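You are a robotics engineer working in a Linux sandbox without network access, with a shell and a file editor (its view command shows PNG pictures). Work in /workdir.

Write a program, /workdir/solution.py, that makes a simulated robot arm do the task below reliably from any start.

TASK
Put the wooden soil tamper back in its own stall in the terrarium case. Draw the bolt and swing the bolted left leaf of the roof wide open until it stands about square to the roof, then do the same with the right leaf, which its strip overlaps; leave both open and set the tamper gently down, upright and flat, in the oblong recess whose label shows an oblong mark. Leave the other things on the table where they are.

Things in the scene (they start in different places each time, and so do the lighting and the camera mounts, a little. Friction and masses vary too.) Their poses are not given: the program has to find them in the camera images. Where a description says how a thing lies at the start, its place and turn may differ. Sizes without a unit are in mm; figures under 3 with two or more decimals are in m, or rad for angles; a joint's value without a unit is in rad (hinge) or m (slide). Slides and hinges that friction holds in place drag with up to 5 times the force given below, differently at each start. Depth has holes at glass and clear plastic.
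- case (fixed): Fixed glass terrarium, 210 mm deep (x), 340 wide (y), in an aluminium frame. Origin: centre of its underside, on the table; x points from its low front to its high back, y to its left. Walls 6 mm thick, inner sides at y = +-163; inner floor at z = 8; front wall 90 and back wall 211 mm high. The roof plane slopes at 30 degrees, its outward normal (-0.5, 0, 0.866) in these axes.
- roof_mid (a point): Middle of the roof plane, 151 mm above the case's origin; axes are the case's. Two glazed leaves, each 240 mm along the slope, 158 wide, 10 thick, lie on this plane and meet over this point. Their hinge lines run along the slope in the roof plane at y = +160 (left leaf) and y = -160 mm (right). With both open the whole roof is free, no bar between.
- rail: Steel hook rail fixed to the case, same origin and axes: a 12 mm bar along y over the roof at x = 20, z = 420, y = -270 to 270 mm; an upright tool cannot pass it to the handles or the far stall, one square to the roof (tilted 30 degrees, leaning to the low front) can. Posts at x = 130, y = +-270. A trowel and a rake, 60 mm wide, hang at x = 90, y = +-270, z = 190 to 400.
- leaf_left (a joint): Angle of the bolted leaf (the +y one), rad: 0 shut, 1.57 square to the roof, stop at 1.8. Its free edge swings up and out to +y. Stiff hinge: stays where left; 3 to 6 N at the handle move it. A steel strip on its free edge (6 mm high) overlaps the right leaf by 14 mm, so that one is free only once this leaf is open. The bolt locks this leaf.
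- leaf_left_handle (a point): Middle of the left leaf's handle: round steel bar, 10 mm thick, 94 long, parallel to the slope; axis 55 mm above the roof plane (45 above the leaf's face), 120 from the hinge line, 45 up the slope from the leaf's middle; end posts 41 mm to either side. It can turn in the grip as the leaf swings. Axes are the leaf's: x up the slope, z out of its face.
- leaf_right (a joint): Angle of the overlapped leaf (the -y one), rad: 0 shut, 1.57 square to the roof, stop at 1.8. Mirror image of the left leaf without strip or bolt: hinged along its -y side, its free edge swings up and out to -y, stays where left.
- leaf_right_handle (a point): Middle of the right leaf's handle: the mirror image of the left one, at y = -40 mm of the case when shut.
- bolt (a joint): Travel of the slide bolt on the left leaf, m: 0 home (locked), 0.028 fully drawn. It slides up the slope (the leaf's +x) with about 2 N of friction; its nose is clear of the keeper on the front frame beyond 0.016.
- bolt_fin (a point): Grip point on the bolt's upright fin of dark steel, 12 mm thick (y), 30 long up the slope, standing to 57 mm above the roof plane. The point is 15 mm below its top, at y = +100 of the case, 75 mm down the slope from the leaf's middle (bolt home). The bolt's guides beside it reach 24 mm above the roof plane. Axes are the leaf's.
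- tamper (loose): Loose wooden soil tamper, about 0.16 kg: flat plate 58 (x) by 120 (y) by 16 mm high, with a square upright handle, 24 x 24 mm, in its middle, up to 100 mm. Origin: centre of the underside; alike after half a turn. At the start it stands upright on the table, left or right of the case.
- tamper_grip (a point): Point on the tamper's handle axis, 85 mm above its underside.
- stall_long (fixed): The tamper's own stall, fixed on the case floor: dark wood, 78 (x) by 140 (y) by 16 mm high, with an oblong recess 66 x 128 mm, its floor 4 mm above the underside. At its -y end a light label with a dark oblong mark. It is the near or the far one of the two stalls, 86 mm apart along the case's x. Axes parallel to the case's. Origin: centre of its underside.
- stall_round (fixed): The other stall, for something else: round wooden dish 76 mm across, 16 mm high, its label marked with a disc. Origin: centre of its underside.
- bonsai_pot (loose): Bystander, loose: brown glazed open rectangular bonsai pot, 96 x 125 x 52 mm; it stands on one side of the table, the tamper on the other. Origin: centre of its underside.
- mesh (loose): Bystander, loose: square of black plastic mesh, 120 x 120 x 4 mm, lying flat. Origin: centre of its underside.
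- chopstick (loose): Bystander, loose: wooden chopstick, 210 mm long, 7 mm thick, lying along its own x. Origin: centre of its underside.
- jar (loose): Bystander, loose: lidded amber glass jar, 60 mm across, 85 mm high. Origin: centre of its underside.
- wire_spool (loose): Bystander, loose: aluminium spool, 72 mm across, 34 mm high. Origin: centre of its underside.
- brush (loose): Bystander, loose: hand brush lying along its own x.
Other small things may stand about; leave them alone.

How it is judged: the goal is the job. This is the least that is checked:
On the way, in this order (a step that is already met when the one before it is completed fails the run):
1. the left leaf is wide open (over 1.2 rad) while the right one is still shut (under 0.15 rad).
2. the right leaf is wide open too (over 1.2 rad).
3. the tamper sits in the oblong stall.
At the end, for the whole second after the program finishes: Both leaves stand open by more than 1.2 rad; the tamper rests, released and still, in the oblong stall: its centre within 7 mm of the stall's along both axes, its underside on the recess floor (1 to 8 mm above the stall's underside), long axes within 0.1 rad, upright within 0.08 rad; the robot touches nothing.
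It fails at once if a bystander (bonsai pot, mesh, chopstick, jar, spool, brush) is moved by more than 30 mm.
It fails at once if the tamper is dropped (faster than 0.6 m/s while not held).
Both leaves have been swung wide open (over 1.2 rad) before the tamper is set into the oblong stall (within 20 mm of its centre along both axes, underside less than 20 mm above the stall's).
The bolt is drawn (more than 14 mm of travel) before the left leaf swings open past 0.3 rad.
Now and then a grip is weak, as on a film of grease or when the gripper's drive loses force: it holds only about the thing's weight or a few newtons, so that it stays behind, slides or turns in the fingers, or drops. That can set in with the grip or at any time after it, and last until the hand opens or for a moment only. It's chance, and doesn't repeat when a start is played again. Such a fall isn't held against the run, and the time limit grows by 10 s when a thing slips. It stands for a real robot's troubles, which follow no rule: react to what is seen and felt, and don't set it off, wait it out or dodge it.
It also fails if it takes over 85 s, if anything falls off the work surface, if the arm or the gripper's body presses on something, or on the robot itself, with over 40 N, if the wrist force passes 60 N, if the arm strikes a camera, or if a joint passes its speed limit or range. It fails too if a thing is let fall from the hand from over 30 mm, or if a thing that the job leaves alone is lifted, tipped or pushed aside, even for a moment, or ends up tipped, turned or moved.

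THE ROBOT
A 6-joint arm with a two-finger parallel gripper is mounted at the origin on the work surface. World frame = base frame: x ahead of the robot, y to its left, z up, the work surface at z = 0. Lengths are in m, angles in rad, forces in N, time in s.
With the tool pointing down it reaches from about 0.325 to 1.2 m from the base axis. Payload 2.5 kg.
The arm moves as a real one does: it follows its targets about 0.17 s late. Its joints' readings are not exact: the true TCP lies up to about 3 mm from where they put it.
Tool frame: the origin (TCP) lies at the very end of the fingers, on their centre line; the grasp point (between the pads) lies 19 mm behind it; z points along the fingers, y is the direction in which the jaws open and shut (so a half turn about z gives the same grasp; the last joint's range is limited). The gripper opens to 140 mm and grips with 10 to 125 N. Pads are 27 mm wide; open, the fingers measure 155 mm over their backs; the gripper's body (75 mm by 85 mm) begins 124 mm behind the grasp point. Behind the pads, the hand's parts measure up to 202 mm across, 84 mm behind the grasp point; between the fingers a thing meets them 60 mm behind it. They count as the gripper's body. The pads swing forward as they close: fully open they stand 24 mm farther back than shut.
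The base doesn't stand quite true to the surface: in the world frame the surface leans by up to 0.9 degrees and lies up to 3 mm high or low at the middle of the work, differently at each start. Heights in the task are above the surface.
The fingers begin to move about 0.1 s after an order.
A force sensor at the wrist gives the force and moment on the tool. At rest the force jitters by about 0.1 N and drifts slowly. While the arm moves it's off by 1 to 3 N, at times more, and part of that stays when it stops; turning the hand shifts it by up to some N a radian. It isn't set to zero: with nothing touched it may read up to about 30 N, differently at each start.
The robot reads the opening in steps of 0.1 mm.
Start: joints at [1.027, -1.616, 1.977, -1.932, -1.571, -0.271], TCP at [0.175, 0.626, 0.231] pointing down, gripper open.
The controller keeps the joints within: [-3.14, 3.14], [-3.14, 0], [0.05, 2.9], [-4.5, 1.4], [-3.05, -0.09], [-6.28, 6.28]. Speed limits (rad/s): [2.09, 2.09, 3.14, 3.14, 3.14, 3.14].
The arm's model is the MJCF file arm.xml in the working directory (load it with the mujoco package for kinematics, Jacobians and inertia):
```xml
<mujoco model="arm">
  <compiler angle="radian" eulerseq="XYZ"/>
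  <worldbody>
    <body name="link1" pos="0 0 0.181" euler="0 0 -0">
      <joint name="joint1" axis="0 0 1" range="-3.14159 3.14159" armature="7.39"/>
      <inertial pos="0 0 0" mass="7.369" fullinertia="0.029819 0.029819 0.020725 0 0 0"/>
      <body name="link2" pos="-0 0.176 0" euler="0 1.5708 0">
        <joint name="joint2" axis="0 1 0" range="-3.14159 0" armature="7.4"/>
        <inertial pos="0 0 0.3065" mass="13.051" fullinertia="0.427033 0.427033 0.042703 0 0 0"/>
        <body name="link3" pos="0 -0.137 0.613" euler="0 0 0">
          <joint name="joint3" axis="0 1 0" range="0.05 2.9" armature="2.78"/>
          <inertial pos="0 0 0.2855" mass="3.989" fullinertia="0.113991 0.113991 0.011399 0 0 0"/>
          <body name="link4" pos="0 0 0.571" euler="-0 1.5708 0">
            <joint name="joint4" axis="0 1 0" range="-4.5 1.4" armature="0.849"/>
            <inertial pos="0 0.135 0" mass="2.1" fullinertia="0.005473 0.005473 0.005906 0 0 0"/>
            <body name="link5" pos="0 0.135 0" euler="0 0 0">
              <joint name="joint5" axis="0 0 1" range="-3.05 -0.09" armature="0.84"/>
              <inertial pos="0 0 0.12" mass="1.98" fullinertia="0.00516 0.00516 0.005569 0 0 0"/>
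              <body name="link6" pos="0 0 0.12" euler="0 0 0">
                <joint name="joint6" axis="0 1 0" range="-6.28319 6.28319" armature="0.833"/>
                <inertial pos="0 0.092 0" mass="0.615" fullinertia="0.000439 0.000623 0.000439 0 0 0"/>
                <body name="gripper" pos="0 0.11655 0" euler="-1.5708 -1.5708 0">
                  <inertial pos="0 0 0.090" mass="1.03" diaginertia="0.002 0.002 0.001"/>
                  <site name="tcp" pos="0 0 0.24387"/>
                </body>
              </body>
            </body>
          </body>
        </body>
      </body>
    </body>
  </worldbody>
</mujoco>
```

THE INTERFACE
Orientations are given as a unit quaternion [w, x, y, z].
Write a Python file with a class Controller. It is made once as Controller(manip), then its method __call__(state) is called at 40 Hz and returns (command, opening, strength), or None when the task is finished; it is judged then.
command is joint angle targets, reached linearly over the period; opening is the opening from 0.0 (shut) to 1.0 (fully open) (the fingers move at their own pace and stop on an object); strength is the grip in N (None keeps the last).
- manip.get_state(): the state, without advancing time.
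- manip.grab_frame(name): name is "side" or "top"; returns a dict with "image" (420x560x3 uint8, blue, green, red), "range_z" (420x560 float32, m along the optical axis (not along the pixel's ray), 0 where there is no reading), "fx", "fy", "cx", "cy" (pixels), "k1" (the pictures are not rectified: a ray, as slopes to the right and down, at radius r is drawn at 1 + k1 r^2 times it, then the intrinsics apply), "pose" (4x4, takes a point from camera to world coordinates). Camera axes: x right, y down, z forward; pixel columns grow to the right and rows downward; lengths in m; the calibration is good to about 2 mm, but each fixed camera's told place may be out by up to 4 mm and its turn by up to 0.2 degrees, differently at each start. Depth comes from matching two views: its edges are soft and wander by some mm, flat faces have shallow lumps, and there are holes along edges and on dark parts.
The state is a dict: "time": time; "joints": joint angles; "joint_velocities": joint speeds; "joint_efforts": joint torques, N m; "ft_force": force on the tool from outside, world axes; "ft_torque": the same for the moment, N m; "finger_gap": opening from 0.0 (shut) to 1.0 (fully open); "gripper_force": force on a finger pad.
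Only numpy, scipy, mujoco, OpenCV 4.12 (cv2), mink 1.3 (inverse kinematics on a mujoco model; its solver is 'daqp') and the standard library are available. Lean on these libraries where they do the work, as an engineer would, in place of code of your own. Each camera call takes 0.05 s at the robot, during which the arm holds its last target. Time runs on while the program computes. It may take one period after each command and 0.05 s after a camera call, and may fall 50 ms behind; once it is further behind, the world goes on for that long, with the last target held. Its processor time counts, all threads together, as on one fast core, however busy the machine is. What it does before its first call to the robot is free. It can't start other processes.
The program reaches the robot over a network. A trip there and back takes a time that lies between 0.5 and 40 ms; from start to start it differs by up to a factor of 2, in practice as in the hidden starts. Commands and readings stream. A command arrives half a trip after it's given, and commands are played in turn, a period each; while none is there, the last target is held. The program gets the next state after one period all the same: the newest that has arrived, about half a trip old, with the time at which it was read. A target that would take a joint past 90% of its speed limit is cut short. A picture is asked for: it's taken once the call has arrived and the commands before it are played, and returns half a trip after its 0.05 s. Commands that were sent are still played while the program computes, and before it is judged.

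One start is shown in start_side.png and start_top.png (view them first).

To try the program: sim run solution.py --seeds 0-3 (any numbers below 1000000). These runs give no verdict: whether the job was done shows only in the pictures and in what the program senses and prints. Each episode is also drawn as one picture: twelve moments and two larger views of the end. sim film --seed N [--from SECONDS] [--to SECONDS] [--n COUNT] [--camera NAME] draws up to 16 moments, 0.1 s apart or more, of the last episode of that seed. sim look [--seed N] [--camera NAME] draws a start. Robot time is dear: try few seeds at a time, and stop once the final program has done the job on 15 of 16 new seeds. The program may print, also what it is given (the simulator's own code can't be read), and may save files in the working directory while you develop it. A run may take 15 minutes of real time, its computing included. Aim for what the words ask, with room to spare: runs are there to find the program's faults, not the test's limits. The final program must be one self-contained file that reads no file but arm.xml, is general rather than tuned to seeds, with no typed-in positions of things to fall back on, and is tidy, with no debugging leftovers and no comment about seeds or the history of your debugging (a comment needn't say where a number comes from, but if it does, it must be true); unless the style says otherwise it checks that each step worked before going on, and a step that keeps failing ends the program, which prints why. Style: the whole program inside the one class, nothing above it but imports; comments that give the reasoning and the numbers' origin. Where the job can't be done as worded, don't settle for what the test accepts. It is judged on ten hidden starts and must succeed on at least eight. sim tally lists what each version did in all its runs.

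View /workdir/start_side.png

View /workdir/start_top.png

```bash
cd /workdir; ls -la; cat arm.xml; sim --help; sim run --help; nproc; python -V
```

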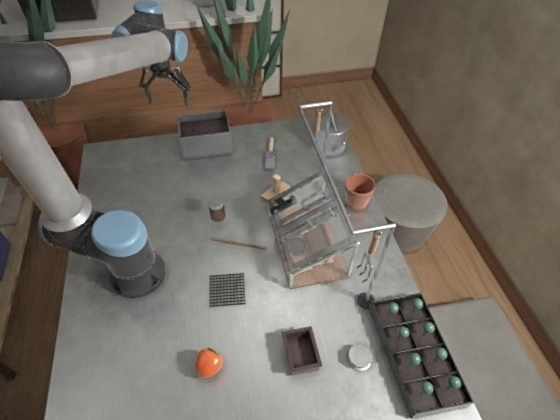

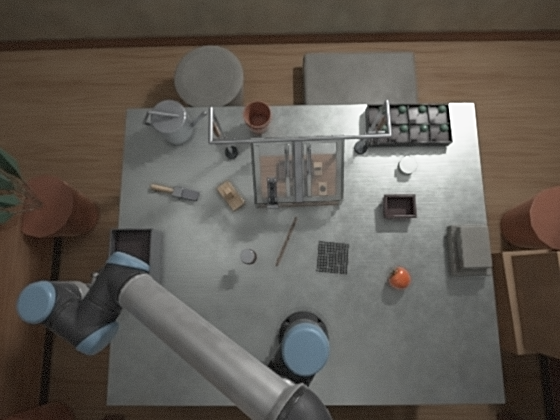

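```text
total 640
drwxr-xr-x  3 agent agent   4096 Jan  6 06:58 .
drwxr-xr-x 23 root  root    4096 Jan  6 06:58 ..
-rw-r--r--  1 agent agent   1916 Jan  1  1970 arm.xml
drwxr-xr-x  2 agent agent   4096 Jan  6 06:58 pics
-rw-r--r--  1 agent agent 309788 Jan  1  1970 start_side.png
-rw-r--r--  1 agent agent 324367 Jan  1  1970 start_top.png
<mujoco model="arm">
  <compiler angle="radian" eulerseq="XYZ"/>
  <worldbody>
    <body name="link1" pos="0 0 0.181" euler="0 0 -0">
      <joint name="joint1" axis="0 0 1" range="-3.14159 3.14159" armature="7.39"/>
      <inertial pos="0 0 0" mass="7.369" fullinertia="0.029819 0.029819 0.020725 0 0 0"/>
      <body name="link2" pos="-0 0.176 0" euler="0 1.5708 0">
        <joint name="joint2" axis="0 1 0" range="-3.14159 0" armature="7.4"/>
        <inertial pos="0 0 0.3065" mass="13.051" fullinertia="0.427033 0.427033 0.042703 0 0 0"/>
        <body name="link3" pos="0 -0.137 0.613" euler="0 0 0">
          <joint name="joint3" axis="0 1 0" range="0.05 2.9" armature="2.78"/>
          <inertial pos="0 0 0.2855" mass="3.989" fullinertia="0.113991 0.113991 0.011399 0 0 0"/>
          <body name="link4" pos="0 0 0.571" euler="-0 1.5708 0">
            <joint name="joint4" axis="0 1 0" range="-4.5 1.4" armature="0.849"/>
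            <inertial pos="0 0.135 0" mass="2.1" fullinertia="0.005473 0.005473 0.005906 0 0 0"/>
            <body name="link5" pos="0 0.135 0" euler="0 0 0">
              <joint name="joint5" axis="0 0 1" range="-3.05 -0.09" armature="0.84"/>
              <inertial pos="0 0 0.12" mass="1.98" fullinertia="0.00516 0.00516 0.005569 0 0 0"/>
              <body name="link6" pos="0 0 0.12" euler="0 0 0">
                <joint name="joint6" axis="0 1 0" range="-6.28319 6.28319" armature="0.833"/>
                <inertial pos="0 0.092 0" mass="0.615" fullinertia="0.000439 0.000623 0.000439 0 0 0"/>
                <body name="gripper" pos="0 0.11655 0" euler="-1.5708 -1.5708 0">
                  <inertial pos="0 0 0.090" mass="1.03" diaginertia="0.002 0.002 0.001"/>
                  <site name="tcp" pos="0 0 0.24387"/>
                </body>
              </body>
            </body>
          </body>
        </body>
      </body>
    </body>
  </worldbody>
</mujoco>usage: sim [-h] {run,look,film,tally} ...

positional arguments:
  {run,look,film,tally}

options:
  -h, --help            show this help message and exit
usage: sim run [-h] [--seeds SEEDS] [--film] program

positional arguments:
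  program

options:
  -h, --help     show this help message and exit
  --seeds SEEDS
  --film
4
Python 3.13.15
```

```bash
cd /workdir; mkdir -p dev data; cat > dev/grab.py <<'E'
import numpy as np, pickle, time, os
class Controller:
    def __init__(s, manip): s.m=manip
    def __call__(s, st):
        fr={n:[s.m.grab_frame(n) for _ in range(4)] for n in ('top','side')}
        i=len(os.listdir('/workdir/data'))
        pickle.dump((fr,st),open(f'/workdir/data/g{i}_{time.time():.0f}.pkl','wb'))
        print(i,st)
        for n in fr: print({k:v for k,v in fr[n][0].items() if k not in('image','range_z')})
        return None
E
time sim run dev/grab.py --seeds 0-1; ls -la data pics; sim look --help; sim film --help
```

```text
seed 0: ran (1.73 s)
  peaks (forces smoothed over 0.04 s; joint_speed as a share of its limit): {'wrist_N': 0.04, 'joint_speed': 0.0}
  printed:
    1 {'time': 0.0, 'joints': array([ 1.0269976 , -1.61630107,  1.97740444, -1.93189922, -1.5707995 ,
           -0.2710062 ]), 'joint_velocities': array([ 0.00080575, -0.00031567, -0.00131268, -0.00030795, -0.00114107,
           -0.00014327]), 'joint_efforts': array([ 6.23440932e-02, -4.04557892e+01, -4.45901930e+01, -4.25500320e+00,
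           -1.08893822e-02,  8.27197252e-03]), 'ft_force': array([  5.64070325,  10.85944373, -18.19071664]), 'ft_torque': array([ 0.28018804, -0.34496301, -0.11833131]), 'gripper_force': 0.0, 'finger_gap': 1.0002285714285712}
    {'fx': 366.3426163731194, 'fy': 366.3426163731194, 'cx': 282.6218689702872, 'cy': 207.64553284660508, 'k1': -0.01927656308084915, 'pose': array([[-0.00588358, -0.98506132,  0.17210338,  0.25335337],
           [-0.99995899,  0.00698057,  0.00576946,  0.03846088],
           [-0.00688465, -0.17206238, -0.985062  ,  1.4408654 ],
           [ 0.        ,  0.        ,  0.        ,  1.        ]])}
    {'fx': 417.1578814829583, 'fy': 417.1578814829583, 'cx': 270.11534599778656, 'cy': 209.2755313738158, 'k1': 0.04347511179631144, 'pose': array([[ 0.98089207, -0.14780829,  0.12650476,  0.29748545],
           [-0.19451699, -0.75753466,  0.62314074, -0.85687956],
           [ 0.00372637, -0.63584114, -0.77181096,  1.26873817],
           [ 0.        ,  0.        ,  0.        ,  1.        ]])}
seed 1: ran (1.72 s)
  peaks (forces smoothed over 0.04 s; joint_speed as a share of its limit): {'wrist_N': 0.04, 'joint_speed': 0.0}
  printed:
    0 {'time': 0.0, 'joints': array([ 1.02700049, -1.61629847,  1.97740043, -1.93190193, -1.5707986 ,
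           -0.27099862]), 'joint_velocities': array([-1.98573394e-04,  2.12608056e-04, -1.33506633e-03, -1.05736247e-05,
            1.29733886e-03,  1.37151357e-03]), 'joint_efforts': array([-6.43388324e-01, -3.93509329e+01, -4.48254774e+01, -4.28550421e+00,
           -1.68197859e-03,  1.93054511e-02]), 'ft_force': array([  1.62212727, -10.33978223,  -4.69037579]), 'ft_torque': array([-0.11298216,  0.03787006, -0.11231034]), 'gripper_force': 0.0, 'finger_gap': 1.0002285714285712}
    {'fx': 366.3426163731194, 'fy': 366.3426163731194, 'cx': 282.6218689702872, 'cy': 207.64553284660508, 'k1': -0.01927656308084915, 'pose': array([[-1.99775388e-02, -9.85734683e-01,  1.67116825e-01,
             2.56116565e-01],
           [-9.99797258e-01,  2.01174029e-02, -8.56088053e-04,
             6.15108503e-02],
           [-2.51808082e-03, -1.67100046e-01, -9.85936729e-01,
             1.46357013e+00],
           [ 0.00000000e+00,  0.00000000e+00,  0.00000000e+00,
             1.00000000e+00]])}
    {'fx': 417.1578814829583, 'fy': 417.1578814829583, 'cx': 270.11534599778656, 'cy': 209.2755313738158, 'k1': 0.04347511179631144, 'pose': array([[ 0.97474839, -0.19156439,  0.11475482,  0.31268381],
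           [-0.22134175, -0.76082694,  0.61004115, -0.83065878],
           [-0.0295536 , -0.62003666, -0.78401602,  1.29047844],
           [ 0.        ,  0.        ,  0.        ,  1.        ]])}
2 run
data:
total 25744
drwxr-xr-x 2 agent agent     4096 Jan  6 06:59 .
drwxr-xr-x 5 agent agent     4096 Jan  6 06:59 ..
-rw-r--r-- 1 agent agent 13174477 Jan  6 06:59 g0_1799218752.pkl
-rw-r--r-- 1 agent agent 13174477 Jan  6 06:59 g1_1799218753.pkl

pics:
total 8
drwxr-xr-x 2 agent agent 4096 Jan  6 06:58 .
drwxr-xr-x 5 agent agent 4096 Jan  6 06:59 ..
usage: sim look [-h] [--seed SEED] [--camera CAMERA]

options:
  -h, --help       show this help message and exit
  --seed SEED
  --camera CAMERA
usage: sim film [-h] [--seed SEED] [--from START] [--to STOP] [--n N]
                [--camera CAMERA]

options:
  -h, --help       show this help message and exit
  --seed SEED
  --from START
  --to STOP
  --n N
  --camera CAMERA

real	0m9.804s
user	0m0.026s
sys	0m0.008s
```

```bash
cd /workdir; sim run dev/grab.py --seeds 2-11 | grep -E "^seed|time"; ls data; sim look --seed 0; sim look --seed 0 --camera foo; ls pics; pip list 2>/dev/null | head -40
cat > dev/v.py <<'E'
import pickle,glob,cv2,numpy as np,sys
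fs=sorted(glob.glob('data/g*.pkl'))
fr,st=pickle.load(open(fs[1],'rb'))
out=[]
for n,(x,y) in (('top',(190,70)),('side',(230,90))):
    f=fr[n][0]; w,h=(230,170) if n=='top' else (230,220)
    im=f['image'][y:y+h,x:x+w]; d=f['range_z'][y:y+h,x:x+w]
    dd=cv2.applyColorMap(np.clip((d-1.0)/(0.9 if n=='side' else .55)*255,0,255).astype('u1'),cv2.COLORMAP_TURBO); dd[d==0]=0
    out.append(np.hstack([cv2.resize(im,None,fx=4,fy=4,interpolation=cv2.INTER_CUBIC),cv2.resize(dd,None,fx=4,fy=4,interpolation=cv2.INTER_NEAREST)]))
cv2.imwrite('pics/a.png',np.vstack(out))
E
python dev/v.py
```

View /workdir/pics/a.png

```text
seed 2: ran (1.74 s)
    5 {'time': 0.0, 'joints': array([ 1.02700442, -1.61629829,  1.97740238, -1.93189954, -1.57080172,
seed 3: ran (1.74 s)
    4 {'time': 0.0, 'joints': array([ 1.02700156, -1.61629892,  1.97739928, -1.93189971, -1.57079484,
seed 4: ran (1.72 s)
    3 {'time': 0.0, 'joints': array([ 1.02700119, -1.61629839,  1.97740138, -1.93189749, -1.57079814,
seed 5: ran (1.73 s)
    2 {'time': 0.0, 'joints': array([ 1.02700179, -1.6163014 ,  1.97740061, -1.93190417, -1.57079756,
seed 6: ran (1.72 s)
    7 {'time': 0.0, 'joints': array([ 1.02699746, -1.61630178,  1.97740053, -1.93190097, -1.57080272,
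seed 7: ran (1.72 s)
    6 {'time': 0.0, 'joints': array([ 1.02699849, -1.61629823,  1.97740006, -1.93190543, -1.570798  ,
seed 8: ran (1.74 s)
    8 {'time': 0.0, 'joints': array([ 1.02700066, -1.61630023,  1.97739544, -1.93189775, -1.57079611,
seed 9: ran (1.74 s)
    9 {'time': 0.0, 'joints': array([ 1.02700414, -1.61630251,  1.9774052 , -1.93189431, -1.57080255,
seed 10: ran (1.74 s)
    10 {'time': 0.0, 'joints': array([ 1.02700042, -1.61629547,  1.97740081, -1.9318977 , -1.57079716,
seed 11: ran (1.74 s)
    11 {'time': 0.0, 'joints': array([ 1.02700399, -1.6162994 ,  1.97739656, -1.93190693, -1.57079722,
g0_1799218752.pkl
g10_1799218798.pkl
g11_1799218801.pkl
g1_1799218753.pkl
g2_1799218777.pkl
g3_1799218777.pkl
g4_1799218777.pkl
g5_1799218778.pkl
g6_1799218788.pkl
g7_1799218789.pkl
g8_1799218789.pkl
g9_1799218791.pkl
picture: /workdir/pics/look_1.png
look_1.png
refused: cameras: side, top
```

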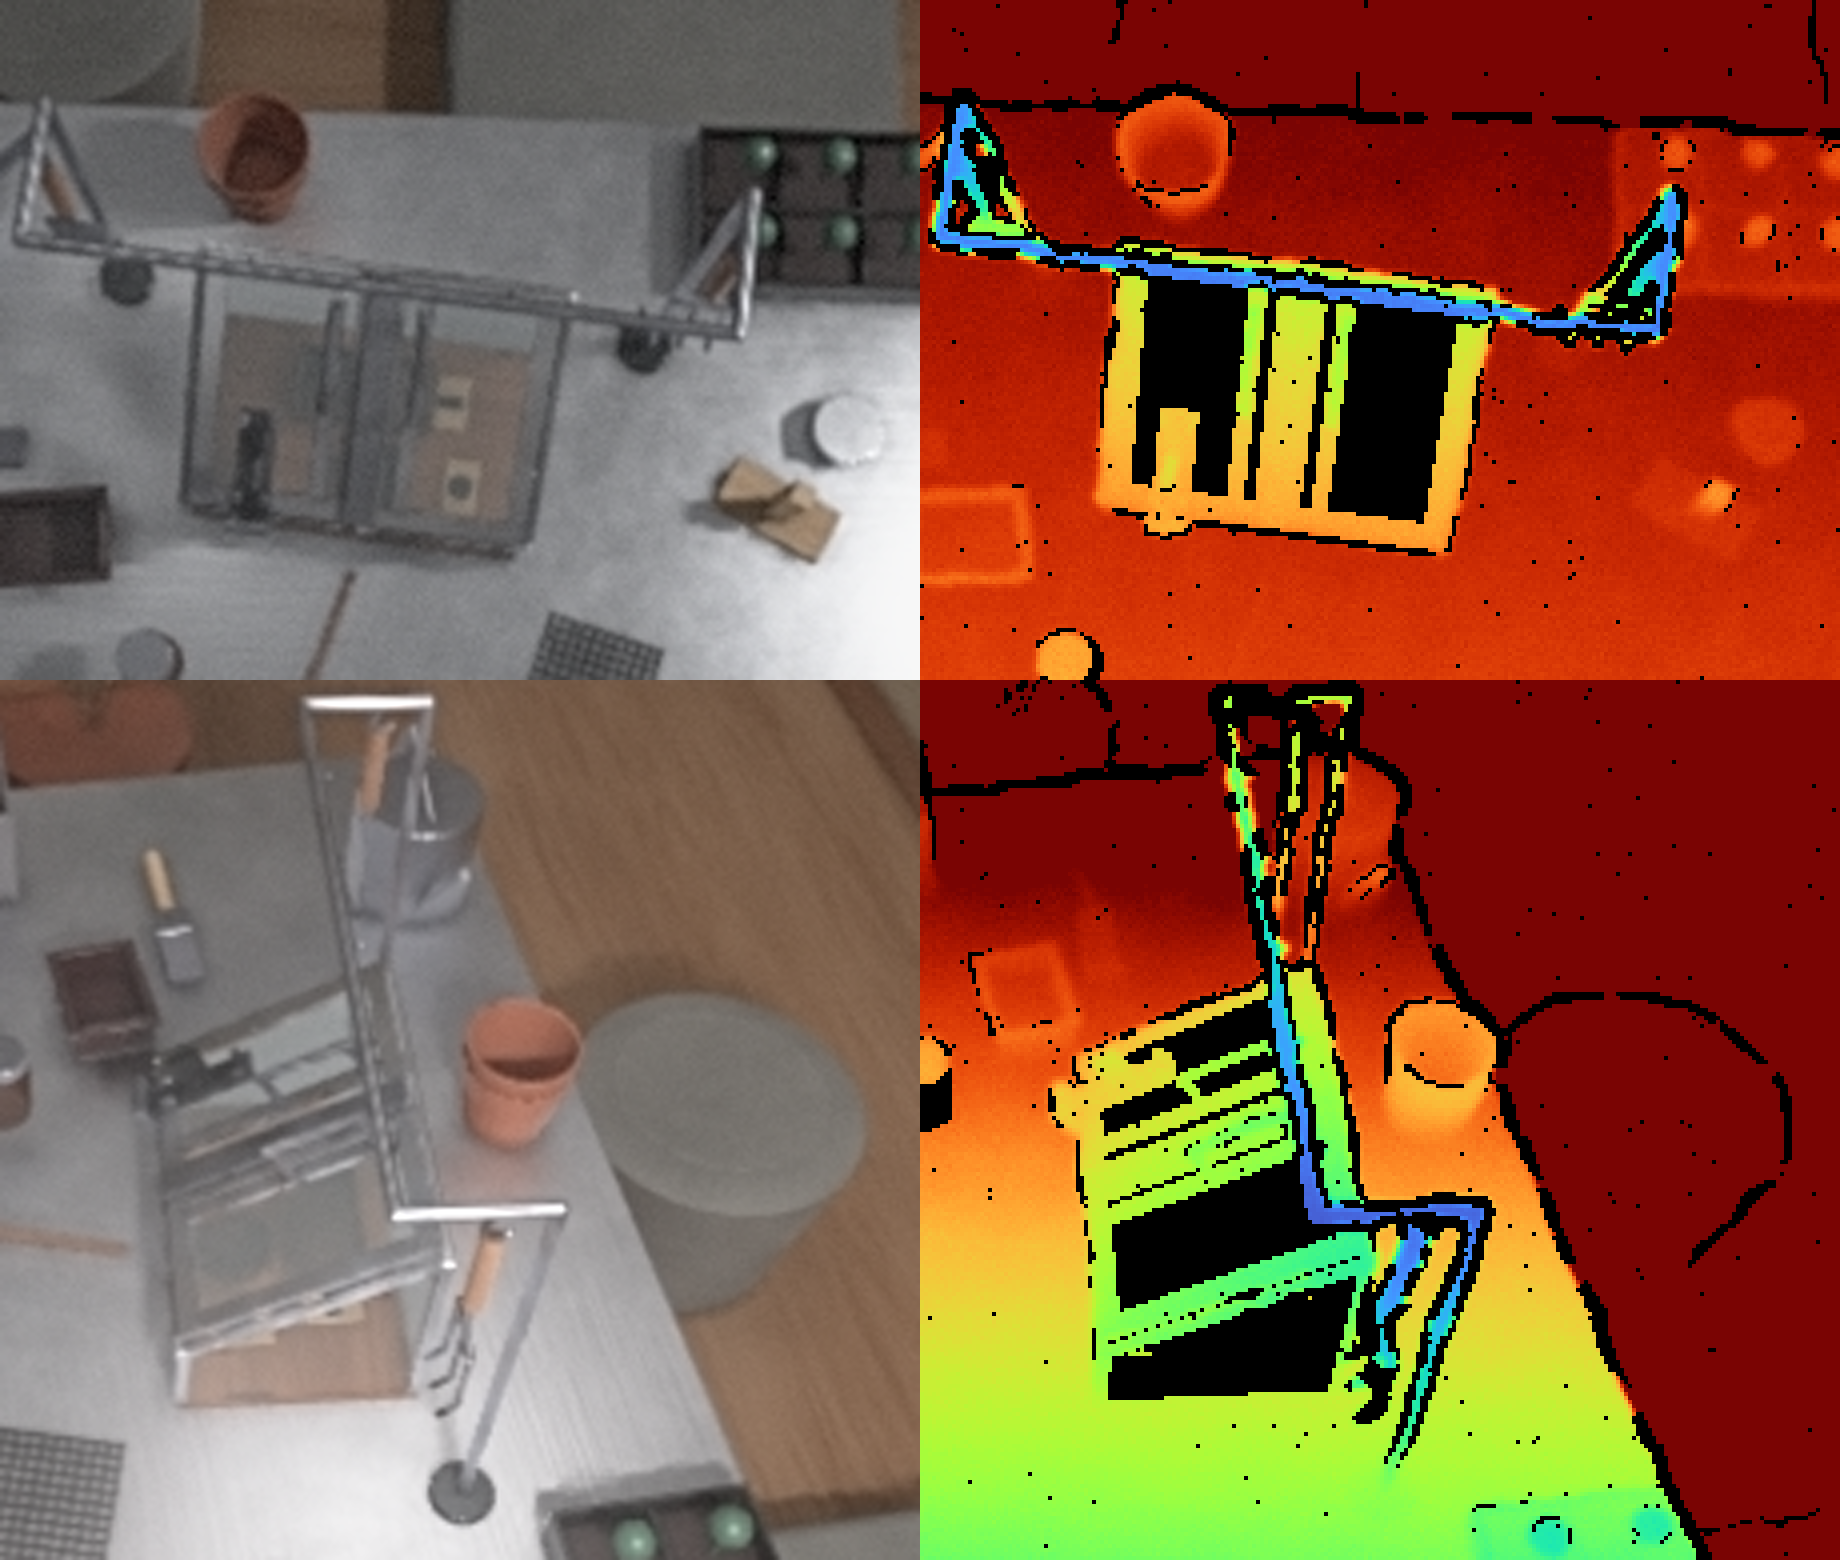

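```bash
cd /workdir; cat > dev/c.py <<'E'
import pickle,glob,cv2,numpy as np,sys
SEED={1:0,0:1,5:2,4:3,3:4,2:5,7:6,6:7,8:8,9:9,10:10,11:11}
def load(seed):
    i=[k for k,v in SEED.items() if v==seed][0]
    return pickle.load(open(glob.glob(f'/workdir/data/g{i}_*.pkl')[0],'rb'))[0]
def cloud(fs):
    f=fs[0]; D=np.array([g['range_z'] for g in fs]); n=(D>0).sum(0); d=D.sum(0)/np.maximum(n,1); d[n<len(fs)*.7]=0
    v,u=np.mgrid[:420,:560]; x=(u-f['cx'])/f['fx']; y=(v-f['cy'])/f['fy']; s=np.ones_like(x)
    for _ in range(4): s=1/(1+f['k1']*(x*x+y*y)*s*s)
    P=np.stack([x*s*d,y*s*d,d],-1)@f['pose'][:3,:3].T+f['pose'][:3,3]
    return P,d>0
E
cat > dev/v.py <<'E'
from c import *
T=[];H=[]
for s in range(12):
    fr=load(s); im=np.mean([f['image'] for f in fr['top']],0).astype('u1'); P,ok=cloud(fr['top'])
    h=cv2.applyColorMap(np.clip((P[...,2]+.02)/.25*255,0,255).astype('u1'),cv2.COLORMAP_TURBO); h[~ok]=0
    T.append(cv2.resize(im[70:320,110:490],None,fx=1.7,fy=1.7,interpolation=cv2.INTER_CUBIC)); H.append(cv2.resize(h[70:320,110:490],None,fx=1.7,fy=1.7))
g=lambda L:np.vstack([np.hstack(L[i:i+3]) for i in range(0,12,3)])
cv2.imwrite('pics/a.png',g(T));cv2.imwrite('pics/b.png',g(H))
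D=np.array([f['range_z'] for f in fr['top']]); print(D[:,250:254,400:404], [f['pose'][:3,3] for f in fr['top']])
E
python dev/v.py
```

View /workdir/pics/a.png

View /workdir/pics/b.png

```text
[[[1.4552    1.4545197 1.4449943 1.4482514]
  [1.4654176 1.456153  1.4517045 1.4501538]
  [1.4572444 1.4527115 1.4563478 1.454137 ]
  [1.4565634 1.4556906 1.4590605 1.4574925]]

 [[1.4534323 1.4442747 1.4437543 1.4457968]
  [1.4542516 1.450613  1.4549677 1.4492471]
  [1.4569664 1.4565932 1.4566865 1.4537779]
  [1.4584836 1.4583288 1.4529604 1.4565921]]

 [[1.4482036 1.4485763 1.4421573 1.4415066]
  [1.4597403 1.4571604 1.4545482 1.4449179]
  [1.4535441 1.4559386 1.4576494 1.4610974]
  [1.452874  1.4581391 1.4526777 1.4561169]]

 [[1.4506087 1.4477384 1.4386309 1.4438683]
  [1.4522126 1.45318   1.4490204 1.4463513]
  [1.4572572 1.455582  1.4551133 1.4503579]
  [1.4579861 1.4573917 1.4638613 1.4547975]]] [array([0.23640117, 0.06008492, 1.46659757]), array([0.23640117, 0.06008492, 1.46659757]), array([0.23640117, 0.06008492, 1.46659757]), array([0.23640117, 0.06008492, 1.46659757])]
```

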